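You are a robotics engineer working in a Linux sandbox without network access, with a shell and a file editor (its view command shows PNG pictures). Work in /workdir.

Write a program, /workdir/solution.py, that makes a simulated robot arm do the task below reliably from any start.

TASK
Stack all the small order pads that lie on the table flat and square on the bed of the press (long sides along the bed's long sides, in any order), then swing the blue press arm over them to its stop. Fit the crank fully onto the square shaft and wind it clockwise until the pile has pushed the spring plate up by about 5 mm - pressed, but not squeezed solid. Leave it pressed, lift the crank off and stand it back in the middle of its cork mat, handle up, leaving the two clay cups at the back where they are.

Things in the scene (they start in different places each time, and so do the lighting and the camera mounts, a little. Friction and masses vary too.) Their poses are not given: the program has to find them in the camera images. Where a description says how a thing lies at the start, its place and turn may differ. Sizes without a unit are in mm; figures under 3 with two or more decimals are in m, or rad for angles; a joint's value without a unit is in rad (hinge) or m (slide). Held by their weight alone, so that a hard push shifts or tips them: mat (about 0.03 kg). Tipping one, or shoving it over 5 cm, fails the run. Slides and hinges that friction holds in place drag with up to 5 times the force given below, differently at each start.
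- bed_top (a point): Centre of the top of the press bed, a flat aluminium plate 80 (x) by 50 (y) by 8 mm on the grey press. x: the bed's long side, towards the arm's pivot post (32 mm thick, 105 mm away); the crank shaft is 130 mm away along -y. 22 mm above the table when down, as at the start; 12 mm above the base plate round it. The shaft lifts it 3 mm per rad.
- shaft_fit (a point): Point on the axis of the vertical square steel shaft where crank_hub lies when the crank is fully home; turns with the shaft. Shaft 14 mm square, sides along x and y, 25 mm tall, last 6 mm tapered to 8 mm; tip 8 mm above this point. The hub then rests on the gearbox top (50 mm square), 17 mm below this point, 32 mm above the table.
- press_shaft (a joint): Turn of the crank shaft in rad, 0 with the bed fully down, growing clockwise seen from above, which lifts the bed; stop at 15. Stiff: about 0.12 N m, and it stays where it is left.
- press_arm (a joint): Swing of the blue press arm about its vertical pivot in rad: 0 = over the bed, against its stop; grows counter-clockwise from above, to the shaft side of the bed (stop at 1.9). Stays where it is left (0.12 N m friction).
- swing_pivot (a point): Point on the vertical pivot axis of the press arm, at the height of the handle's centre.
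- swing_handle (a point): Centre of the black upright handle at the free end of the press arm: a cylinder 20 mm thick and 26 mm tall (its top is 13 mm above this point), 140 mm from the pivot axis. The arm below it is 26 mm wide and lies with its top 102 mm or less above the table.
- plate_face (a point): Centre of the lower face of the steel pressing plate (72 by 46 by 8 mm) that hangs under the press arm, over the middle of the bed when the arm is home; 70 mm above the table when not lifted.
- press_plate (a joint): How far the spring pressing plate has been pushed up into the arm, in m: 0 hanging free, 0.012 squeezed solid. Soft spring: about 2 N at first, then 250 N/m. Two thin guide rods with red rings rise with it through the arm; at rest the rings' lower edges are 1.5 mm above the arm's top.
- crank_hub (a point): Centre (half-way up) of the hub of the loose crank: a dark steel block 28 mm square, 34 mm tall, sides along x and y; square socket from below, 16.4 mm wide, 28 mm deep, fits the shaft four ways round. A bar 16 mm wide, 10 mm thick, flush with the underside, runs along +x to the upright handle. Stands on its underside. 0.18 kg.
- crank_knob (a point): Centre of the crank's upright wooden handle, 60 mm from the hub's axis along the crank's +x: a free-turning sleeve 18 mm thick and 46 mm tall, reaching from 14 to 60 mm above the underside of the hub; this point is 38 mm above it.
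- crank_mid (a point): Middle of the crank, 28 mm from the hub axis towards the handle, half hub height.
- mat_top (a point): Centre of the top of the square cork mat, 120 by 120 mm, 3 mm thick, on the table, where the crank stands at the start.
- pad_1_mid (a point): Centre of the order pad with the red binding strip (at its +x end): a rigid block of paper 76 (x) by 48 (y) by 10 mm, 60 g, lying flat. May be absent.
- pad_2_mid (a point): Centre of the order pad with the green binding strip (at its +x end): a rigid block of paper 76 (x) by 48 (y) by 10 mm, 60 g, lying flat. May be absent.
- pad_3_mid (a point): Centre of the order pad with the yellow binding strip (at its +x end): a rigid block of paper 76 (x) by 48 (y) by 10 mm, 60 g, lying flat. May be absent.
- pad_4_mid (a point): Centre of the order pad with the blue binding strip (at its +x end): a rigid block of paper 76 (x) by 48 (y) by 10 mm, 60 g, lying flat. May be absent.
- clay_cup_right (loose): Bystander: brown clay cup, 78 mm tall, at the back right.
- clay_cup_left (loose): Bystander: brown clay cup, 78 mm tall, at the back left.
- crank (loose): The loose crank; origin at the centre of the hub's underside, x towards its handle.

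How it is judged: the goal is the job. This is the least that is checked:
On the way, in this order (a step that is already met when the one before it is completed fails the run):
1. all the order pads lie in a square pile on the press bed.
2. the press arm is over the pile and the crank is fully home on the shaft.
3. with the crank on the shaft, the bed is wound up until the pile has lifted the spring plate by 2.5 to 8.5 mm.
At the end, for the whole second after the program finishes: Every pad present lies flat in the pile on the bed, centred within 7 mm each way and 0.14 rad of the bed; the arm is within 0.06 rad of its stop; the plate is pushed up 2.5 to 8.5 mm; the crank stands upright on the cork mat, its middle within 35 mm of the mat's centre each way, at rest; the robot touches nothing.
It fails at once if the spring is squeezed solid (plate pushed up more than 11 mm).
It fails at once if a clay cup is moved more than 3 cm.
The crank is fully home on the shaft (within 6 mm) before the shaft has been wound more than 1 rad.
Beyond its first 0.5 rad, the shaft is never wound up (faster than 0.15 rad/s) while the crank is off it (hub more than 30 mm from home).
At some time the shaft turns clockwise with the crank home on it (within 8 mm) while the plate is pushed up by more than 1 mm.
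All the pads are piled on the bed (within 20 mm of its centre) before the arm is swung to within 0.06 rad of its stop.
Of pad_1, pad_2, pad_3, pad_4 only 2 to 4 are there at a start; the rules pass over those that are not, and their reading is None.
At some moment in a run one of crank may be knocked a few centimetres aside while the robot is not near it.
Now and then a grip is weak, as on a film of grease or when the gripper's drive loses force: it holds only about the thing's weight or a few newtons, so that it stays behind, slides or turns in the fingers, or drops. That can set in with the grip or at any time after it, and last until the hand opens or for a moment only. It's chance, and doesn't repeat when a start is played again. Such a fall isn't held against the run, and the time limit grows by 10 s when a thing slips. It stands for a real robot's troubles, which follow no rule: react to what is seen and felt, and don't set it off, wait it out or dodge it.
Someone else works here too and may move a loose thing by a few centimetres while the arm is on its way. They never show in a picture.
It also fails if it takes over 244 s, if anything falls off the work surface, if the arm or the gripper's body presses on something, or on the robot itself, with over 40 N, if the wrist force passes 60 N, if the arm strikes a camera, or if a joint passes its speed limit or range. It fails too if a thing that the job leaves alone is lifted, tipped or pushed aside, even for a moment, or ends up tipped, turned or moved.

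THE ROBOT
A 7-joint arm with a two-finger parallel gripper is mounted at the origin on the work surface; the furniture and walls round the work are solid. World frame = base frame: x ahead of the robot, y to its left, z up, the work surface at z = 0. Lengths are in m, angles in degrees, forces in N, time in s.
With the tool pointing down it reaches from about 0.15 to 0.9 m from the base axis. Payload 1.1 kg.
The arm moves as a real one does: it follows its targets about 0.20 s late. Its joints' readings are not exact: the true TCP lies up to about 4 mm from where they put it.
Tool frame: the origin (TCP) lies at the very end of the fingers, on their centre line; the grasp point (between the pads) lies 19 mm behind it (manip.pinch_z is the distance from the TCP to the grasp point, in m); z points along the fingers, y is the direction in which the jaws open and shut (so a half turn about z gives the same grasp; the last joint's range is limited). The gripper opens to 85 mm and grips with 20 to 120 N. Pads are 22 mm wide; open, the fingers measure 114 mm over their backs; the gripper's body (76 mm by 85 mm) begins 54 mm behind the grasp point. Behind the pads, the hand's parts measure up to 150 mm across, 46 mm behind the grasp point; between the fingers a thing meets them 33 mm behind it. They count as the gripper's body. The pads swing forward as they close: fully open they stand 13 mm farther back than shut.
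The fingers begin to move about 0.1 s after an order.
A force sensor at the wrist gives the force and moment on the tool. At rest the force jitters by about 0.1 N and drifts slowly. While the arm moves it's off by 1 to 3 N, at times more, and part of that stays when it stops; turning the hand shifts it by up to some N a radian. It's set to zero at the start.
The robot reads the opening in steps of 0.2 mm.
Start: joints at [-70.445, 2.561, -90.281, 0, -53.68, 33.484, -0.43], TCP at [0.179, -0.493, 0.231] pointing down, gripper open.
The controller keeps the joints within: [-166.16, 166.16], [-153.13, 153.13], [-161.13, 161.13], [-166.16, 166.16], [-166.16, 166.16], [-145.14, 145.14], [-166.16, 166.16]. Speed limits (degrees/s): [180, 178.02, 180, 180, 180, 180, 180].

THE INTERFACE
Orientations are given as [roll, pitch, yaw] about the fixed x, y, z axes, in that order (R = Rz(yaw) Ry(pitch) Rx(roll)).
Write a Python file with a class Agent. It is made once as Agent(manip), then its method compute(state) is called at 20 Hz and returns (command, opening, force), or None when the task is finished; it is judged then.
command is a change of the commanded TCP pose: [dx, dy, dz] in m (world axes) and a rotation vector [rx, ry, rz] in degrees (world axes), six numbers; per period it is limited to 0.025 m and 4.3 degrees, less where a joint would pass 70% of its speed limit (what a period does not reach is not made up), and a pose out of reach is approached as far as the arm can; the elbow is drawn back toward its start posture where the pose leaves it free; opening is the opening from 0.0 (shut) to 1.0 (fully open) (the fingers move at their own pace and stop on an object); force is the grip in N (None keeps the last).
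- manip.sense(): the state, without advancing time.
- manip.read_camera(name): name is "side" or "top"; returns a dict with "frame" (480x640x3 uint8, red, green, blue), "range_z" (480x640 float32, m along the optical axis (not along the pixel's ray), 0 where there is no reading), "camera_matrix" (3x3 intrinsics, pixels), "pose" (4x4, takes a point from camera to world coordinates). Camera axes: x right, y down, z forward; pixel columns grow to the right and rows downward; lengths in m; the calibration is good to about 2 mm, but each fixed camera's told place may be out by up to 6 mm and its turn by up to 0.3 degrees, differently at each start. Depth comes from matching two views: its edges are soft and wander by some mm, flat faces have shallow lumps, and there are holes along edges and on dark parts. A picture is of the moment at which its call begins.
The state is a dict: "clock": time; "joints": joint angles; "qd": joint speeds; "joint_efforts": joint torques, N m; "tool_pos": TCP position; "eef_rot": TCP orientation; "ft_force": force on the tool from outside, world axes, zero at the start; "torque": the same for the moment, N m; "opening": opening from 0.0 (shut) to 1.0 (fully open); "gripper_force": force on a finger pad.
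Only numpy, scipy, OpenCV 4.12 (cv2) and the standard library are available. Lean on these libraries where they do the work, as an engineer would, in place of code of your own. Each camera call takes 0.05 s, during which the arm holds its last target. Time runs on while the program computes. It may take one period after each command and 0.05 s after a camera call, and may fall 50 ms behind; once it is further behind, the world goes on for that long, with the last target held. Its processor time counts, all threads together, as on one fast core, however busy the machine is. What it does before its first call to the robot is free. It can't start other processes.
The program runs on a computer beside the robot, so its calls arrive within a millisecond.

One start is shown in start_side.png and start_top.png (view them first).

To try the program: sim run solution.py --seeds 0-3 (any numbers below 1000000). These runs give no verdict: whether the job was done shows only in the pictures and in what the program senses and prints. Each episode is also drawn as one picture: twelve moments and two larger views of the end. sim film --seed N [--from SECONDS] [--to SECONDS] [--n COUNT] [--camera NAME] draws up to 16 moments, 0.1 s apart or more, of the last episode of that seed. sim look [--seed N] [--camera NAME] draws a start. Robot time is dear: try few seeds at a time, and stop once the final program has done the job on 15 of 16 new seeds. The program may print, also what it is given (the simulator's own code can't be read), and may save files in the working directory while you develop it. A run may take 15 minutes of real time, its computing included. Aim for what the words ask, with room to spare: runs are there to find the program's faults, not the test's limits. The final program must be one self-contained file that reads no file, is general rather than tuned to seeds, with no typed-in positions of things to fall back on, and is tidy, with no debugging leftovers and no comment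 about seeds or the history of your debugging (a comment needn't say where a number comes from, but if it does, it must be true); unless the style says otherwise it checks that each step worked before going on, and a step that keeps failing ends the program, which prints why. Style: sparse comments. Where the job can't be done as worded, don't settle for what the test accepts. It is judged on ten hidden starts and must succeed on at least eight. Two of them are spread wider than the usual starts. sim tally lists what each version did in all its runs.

```bash
cd /workdir; ls -la; sim --help; nproc; python3 -c "import numpy,scipy,cv2;print(numpy.__version__,scipy.__version__)"; python3 -c "import matplotlib"
```

View /workdir/start_side.png

View /workdir/start_top.png

```text
total 872
drwxr-xr-x  3 agent agent   4096 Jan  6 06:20 .
drwxr-xr-x 23 root  root    4096 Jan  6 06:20 ..
drwxr-xr-x  2 agent agent   4096 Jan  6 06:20 pics
-rw-r--r--  1 agent agent 416048 Jan  1  1970 start_side.png
-rw-r--r--  1 agent agent 461649 Jan  1  1970 start_top.png
usage: sim [-h] {run,look,film,tally} ...

positional arguments:
  {run,look,film,tally}

options:
  -h, --help            show this help message and exit
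4
2.3.5 1.16.1
Traceback (most recent call last):
  File "<string>", line 1, in <module>
    import matplotlib
ModuleNotFoundError: No module named 'matplotlib'
```

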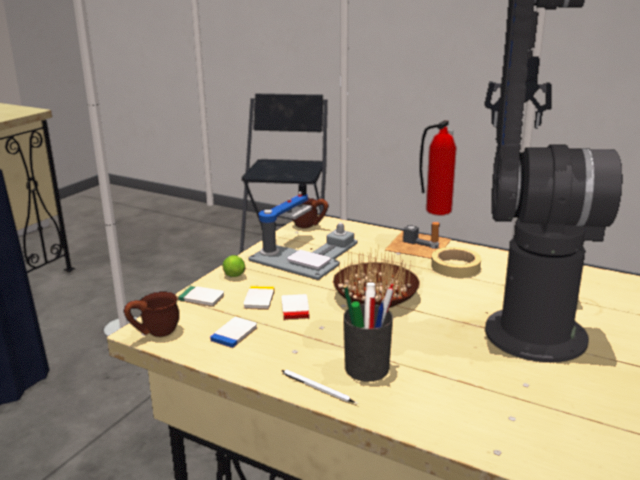

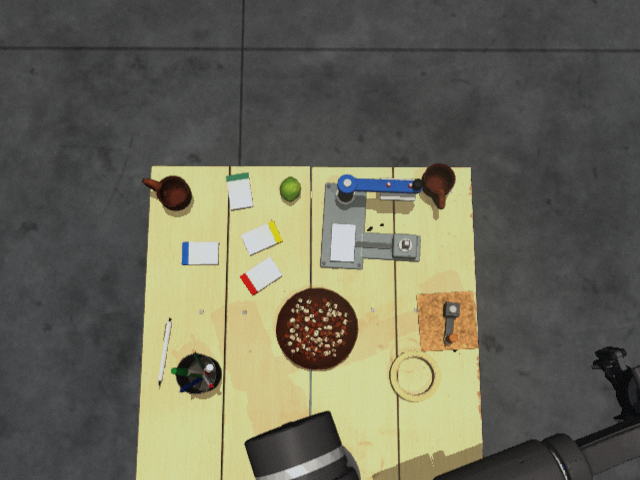

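```bash
cd /workdir; for c in run look film tally; do sim $c --help; done; ls pics
mkdir -p data
cat > grab.py <<'E'
import numpy as np, os, time
class Agent:
    def __init__(s,m):
        s.m=m
    def compute(s,st):
        d={}
        for n in ('top','side'):
            for k in range(4):
                c=s.m.read_camera(n)
                for kk,v in c.items(): d[f'{n}{k}_{kk}']=v
        print(st, s.m.pinch_z, [a for a in dir(s.m) if not a.startswith('_')])
        i=len(os.listdir('/workdir/data'))
        np.savez_compressed(f'/workdir/data/s{i}.npz',**d)
        print(i,d['top0_pose'],d['top0_camera_matrix'],d['side0_pose'],d['side0_camera_matrix'])
        return None
E
sim run grab.py --seeds 0
```

```text
usage: sim run [-h] [--seeds SEEDS] [--film] program

positional arguments:
  program

options:
  -h, --help     show this help message and exit
  --seeds SEEDS
  --film
usage: sim look [-h] [--seed SEED] [--camera CAMERA]

options:
  -h, --help       show this help message and exit
  --seed SEED
  --camera CAMERA
usage: sim film [-h] [--seed SEED] [--from START] [--to STOP] [--n N]
                [--camera CAMERA]

options:
  -h, --help       show this help message and exit
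  --seed SEED
  --from START
  --to STOP
  --n N
  --camera CAMERA
usage: sim tally [-h] [program]

positional arguments:
  program

options:
  -h, --help  show this help message and exit
seed 0: ran (2.72 s, 1.02 s of it while the program computed)
  peaks (forces smoothed over 0.04 s; joint_speed as a share of its limit): {'wrist_N': 0.02, 'joint_speed': 0.0}
  printed:
    {'clock': 0.0, 'joints': array([-7.04468906e+01,  2.58913626e+00, -9.03258508e+01,  4.91286624e-03,
           -5.36820880e+01,  3.34791482e+01, -4.26424358e-01]), 'qd': array([-0.18969182, -0.07559845, -0.15151466,  0.00689525,  0.05913443,
            0.23124914,  0.01141699]), 'joint_efforts': array([-1.70981508e-02, -2.30788361e+01,  2.13857793e+01, -6.66889529e-01,
            1.52270171e+00, -1.95339892e-03,  1.50987318e-02]), 'tool_pos': array([ 0.1793005 , -0.49302321,  0.23061959]), 'eef_rot': array([-1.79994526e+02,  7.61846880e-02, -7.00207092e+01]), 'ft_force': array([0., 0., 0.]), 'torque': array([-0.00418359, -0.0027061 , -0.00629278]), 'gripper_force': 0.0, 'opening': 1.0003278688524588} 0.0187 ['PlanningError', 'pinch_z', 'read_camera', 'sense']
    0 [[ 0.00258308 -0.98238125  0.18687002  0.22529354]
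     [-0.99999387 -0.00297936 -0.00183984  0.02096536]
     [ 0.00236418 -0.18686412 -0.98238292  1.38547235]
     [ 0.          0.          0.          1.        ]] [[675.91121893   0.         325.35652556]
     [  0.         675.91121893 249.89734281]
     [  0.           0.           1.        ]] [[-0.85403083 -0.18450571  0.48640413 -0.19792079]
     [-0.52001712  0.32904017 -0.78823522  1.04238564]
     [-0.0146126  -0.92611566 -0.37695658  0.59465908]
     [ 0.          0.          0.          1.        ]] [[660.7328747    0.         306.59704706]
     [  0.         660.7328747  226.58204571]
     [  0.           0.           1.        ]]
1 run
```

```bash
cd /workdir; for s in 1 2 3 4 5 6 7 8 9 10 11; do sim run grab.py --seeds $s | head -1; done; ls data pics
cat > v.py <<'E'
import numpy as np,cv2
ims=[]
for i in range(12):
    d=np.load(f'data/s{i}.npz'); ims.append(d['top0_frame'][120:440,100:540,::-1])
cv2.imwrite('m.png',np.vstack([np.hstack(ims[i:i+4]) for i in (0,4,8)]))
ims=[]
for i in range(12):
    d=np.load(f'data/s{i}.npz'); ims.append(d['side0_frame'][120:440,60:560,::-1])
cv2.imwrite('m2.png',np.vstack([np.hstack(ims[i:i+4]) for i in (0,4,8)]))
E
python3 v.py
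```

View /workdir/m.png

View /workdir/m2.png

```text
seed 1: ran (2.02 s, 0.32 s of it while the program computed)
seed 2: ran (2.22 s, 0.52 s of it while the program computed)
seed 3: ran (2.21 s, 0.51 s of it while the program computed)
seed 4: ran (2.53 s, 0.83 s of it while the program computed)
seed 5: ran (2.23 s, 0.53 s of it while the program computed)
seed 6: ran (2.11 s, 0.41 s of it while the program computed)
seed 7: ran (2.28 s, 0.58 s of it while the program computed)
seed 8: ran (2.25 s, 0.55 s of it while the program computed)
seed 9: ran (2.28 s, 0.58 s of it while the program computed)
seed 10: ran (2.43 s, 0.73 s of it while the program computed)
seed 11: ran (2.34 s, 0.64 s of it while the program computed)
data:
s0.npz
s1.npz
s10.npz
s11.npz
s2.npz
s3.npz
s4.npz
s5.npz
s6.npz
s7.npz
s8.npz
s9.npz

pics:
```

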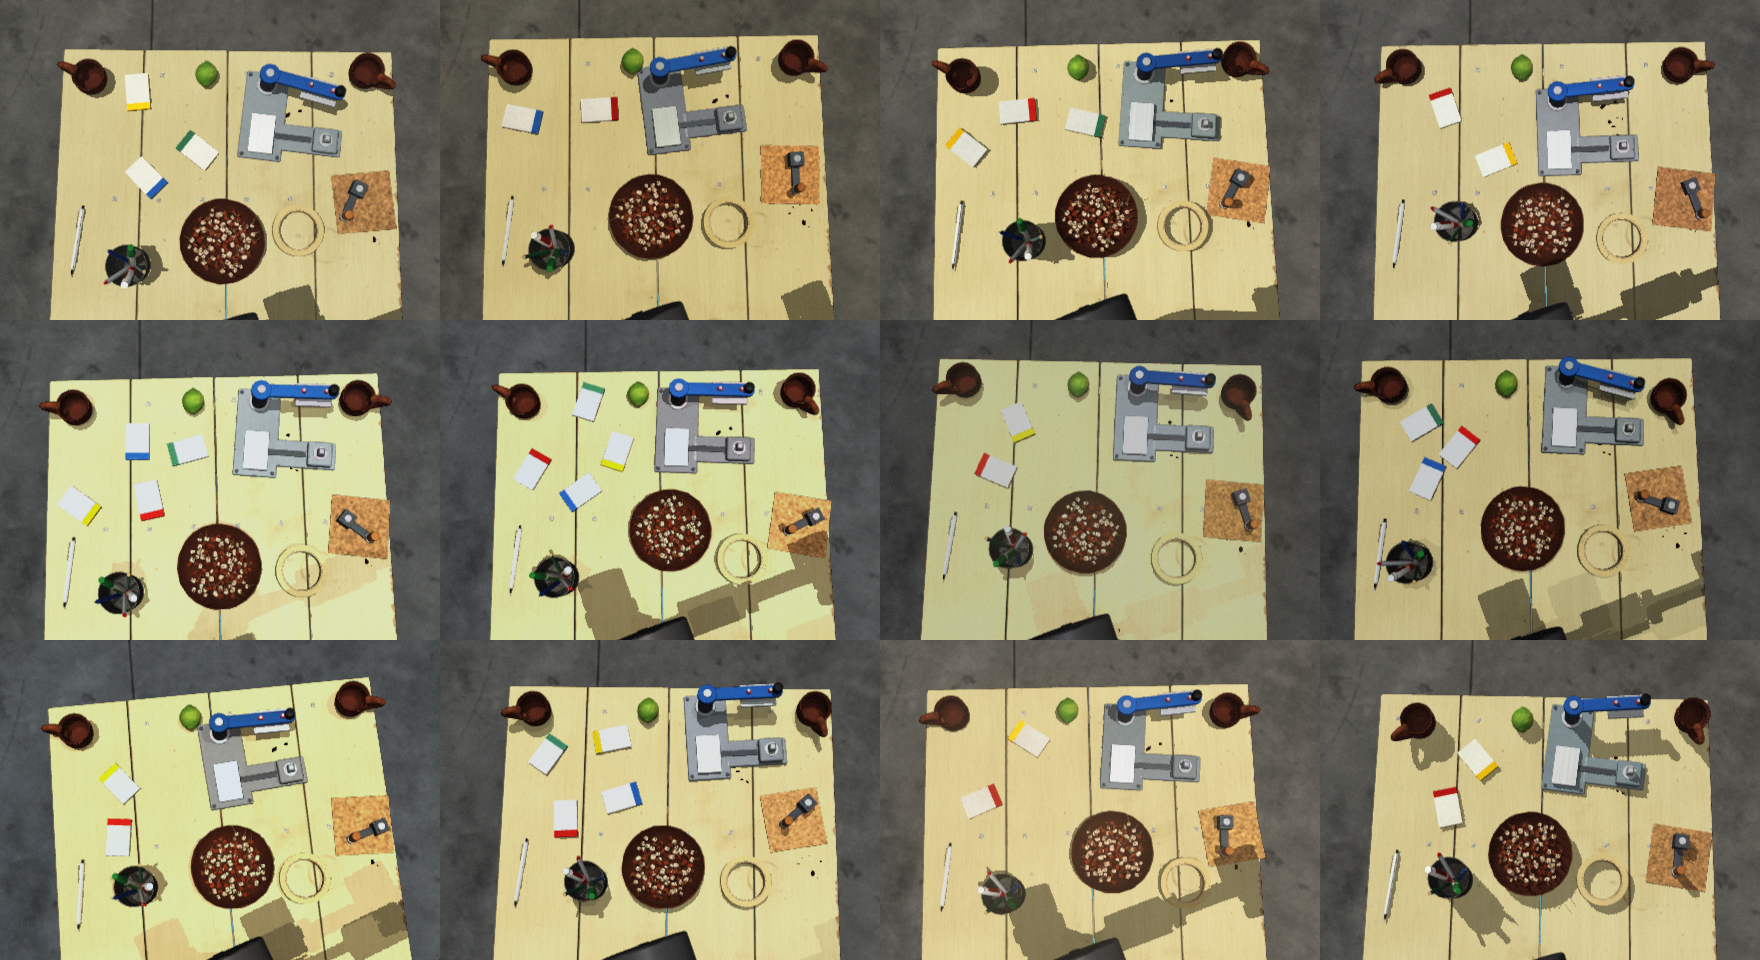

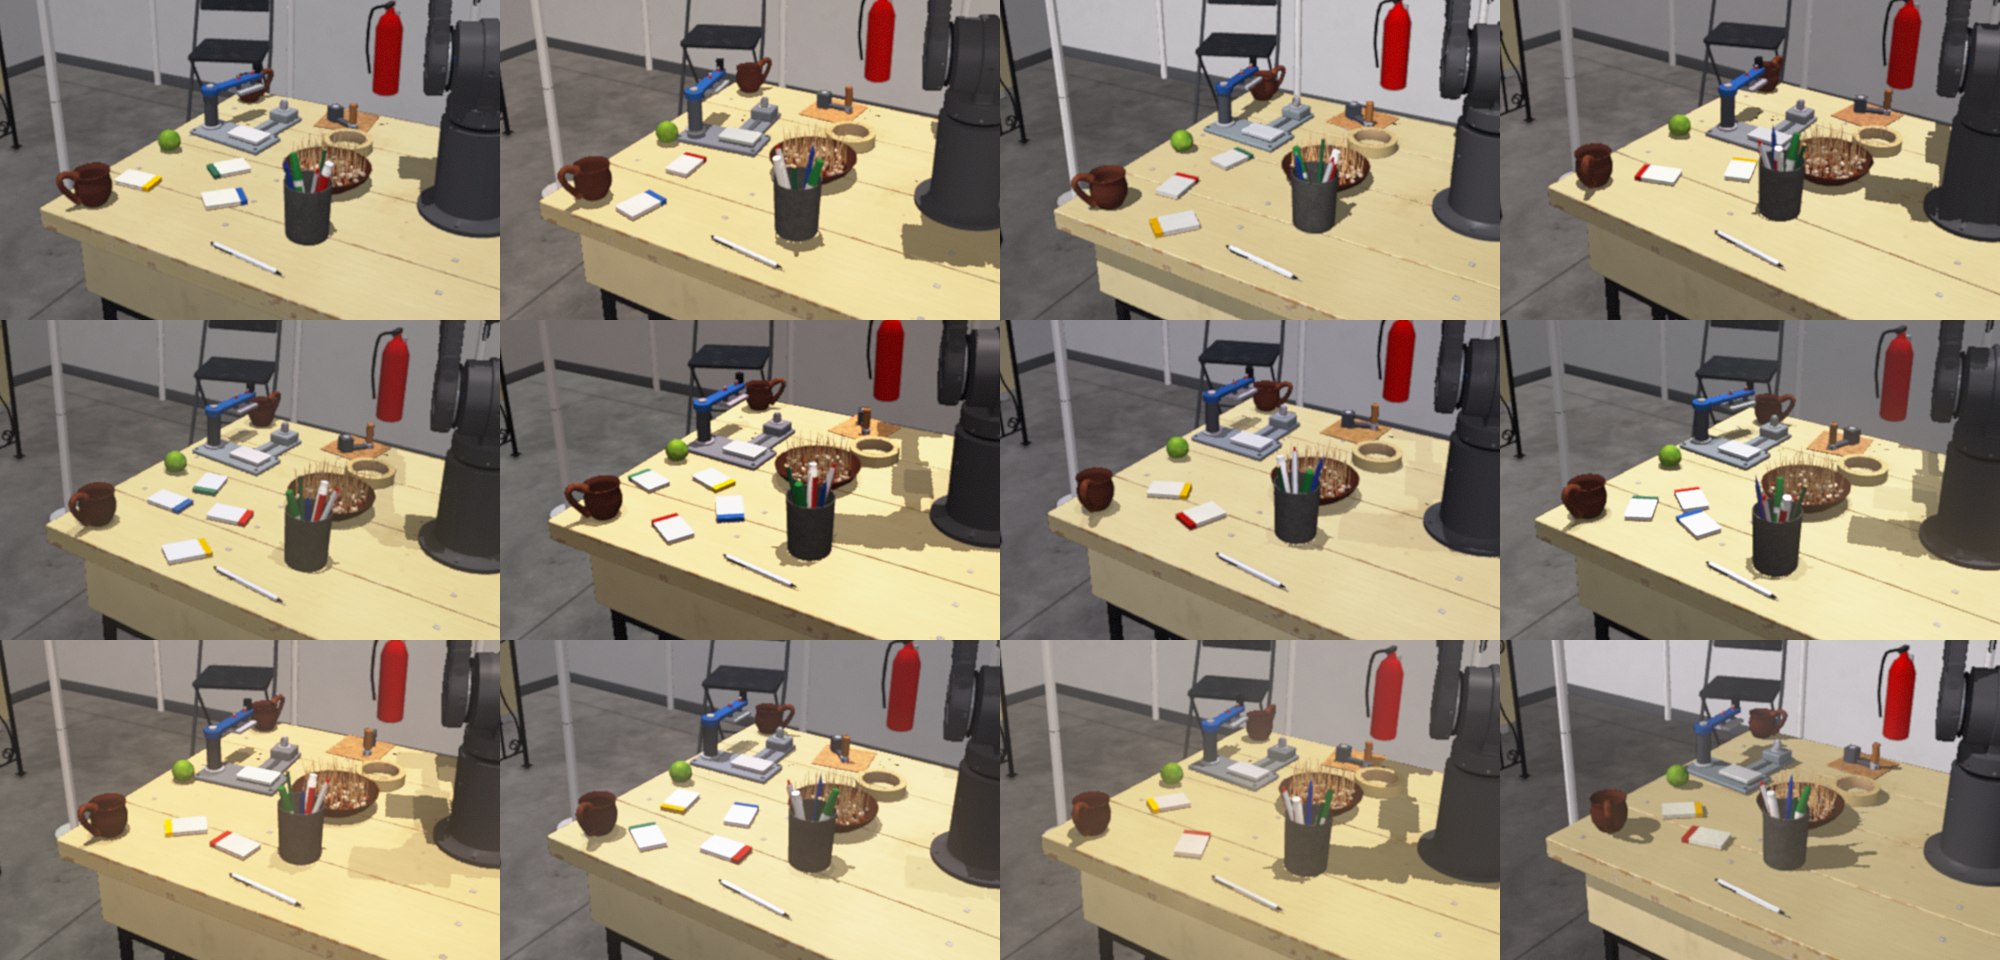

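```bash
cd /workdir; cat > u.py <<'E'
import numpy as np,cv2
def load(i,n='top',k=0):
    d=np.load(f'data/s{i}.npz'); return {kk:d[f'{n}{k}_{kk}'] for kk in('frame','range_z','camera_matrix','pose')}
def cloud(c):
    K=c['camera_matrix'];z=c['range_z'];v,u=np.mgrid[:480,:640]
    P=np.stack([(u-K[0,2])/K[0,0]*z,(v-K[1,2])/K[1,1]*z,z],-1)
    return P@c['pose'][:3,:3].T+c['pose'][:3,3]
E
cat > v.py <<'E'
from u import *
rows=[]
for i in (0,6):
    c=load(i);P=cloud(c)
    h=cv2.applyColorMap(np.clip((P[...,2]+.01)/.13*255,0,255).astype(np.uint8),cv2.COLORMAP_TURBO);h[c['range_z']==0]=0
    sl=np.s_[150:370,310:510]
    rows.append(np.hstack([cv2.resize(x[sl],None,fx=4.5,fy=4.5,interpolation=cv2.INTER_NEAREST) for x in (c['frame'][...,::-1],h)]))
    c2=load(i,k=1);P2=cloud(c2)
    t=np.s_[280:330,215:270]
    print(P[t][...,2].mean(),P[t][...,2].std(),(P2-P)[t][...,2].std(),(c['frame'].astype(float)-c2['frame'])[t].std())
cv2.imwrite('m.png',np.vstack(rows))
rows=[]
for i in (0,6):
    c=load(i,'side');P=cloud(c)
    h=cv2.applyColorMap(np.clip((P[...,2]+.01)/.13*255,0,255).astype(np.uint8),cv2.COLORMAP_TURBO);h[c['range_z']==0]=0
    sl=np.s_[170:330,230:470]
    rows.append(np.hstack([cv2.resize(x[sl],None,fx=4,fy=4,interpolation=cv2.INTER_NEAREST) for x in (c['frame'][...,::-1],h)]))
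cv2.imwrite('m2.png',np.vstack(rows))
E
python3 v.py
```

View /workdir/m.png

View /workdir/m2.png

```text
0.01026985167303789 0.06966563868025649 0.10522820021645941 2.1300233412672815
0.02037459934343836 0.13090391731795617 0.1594565674071653 2.364955479616758
```

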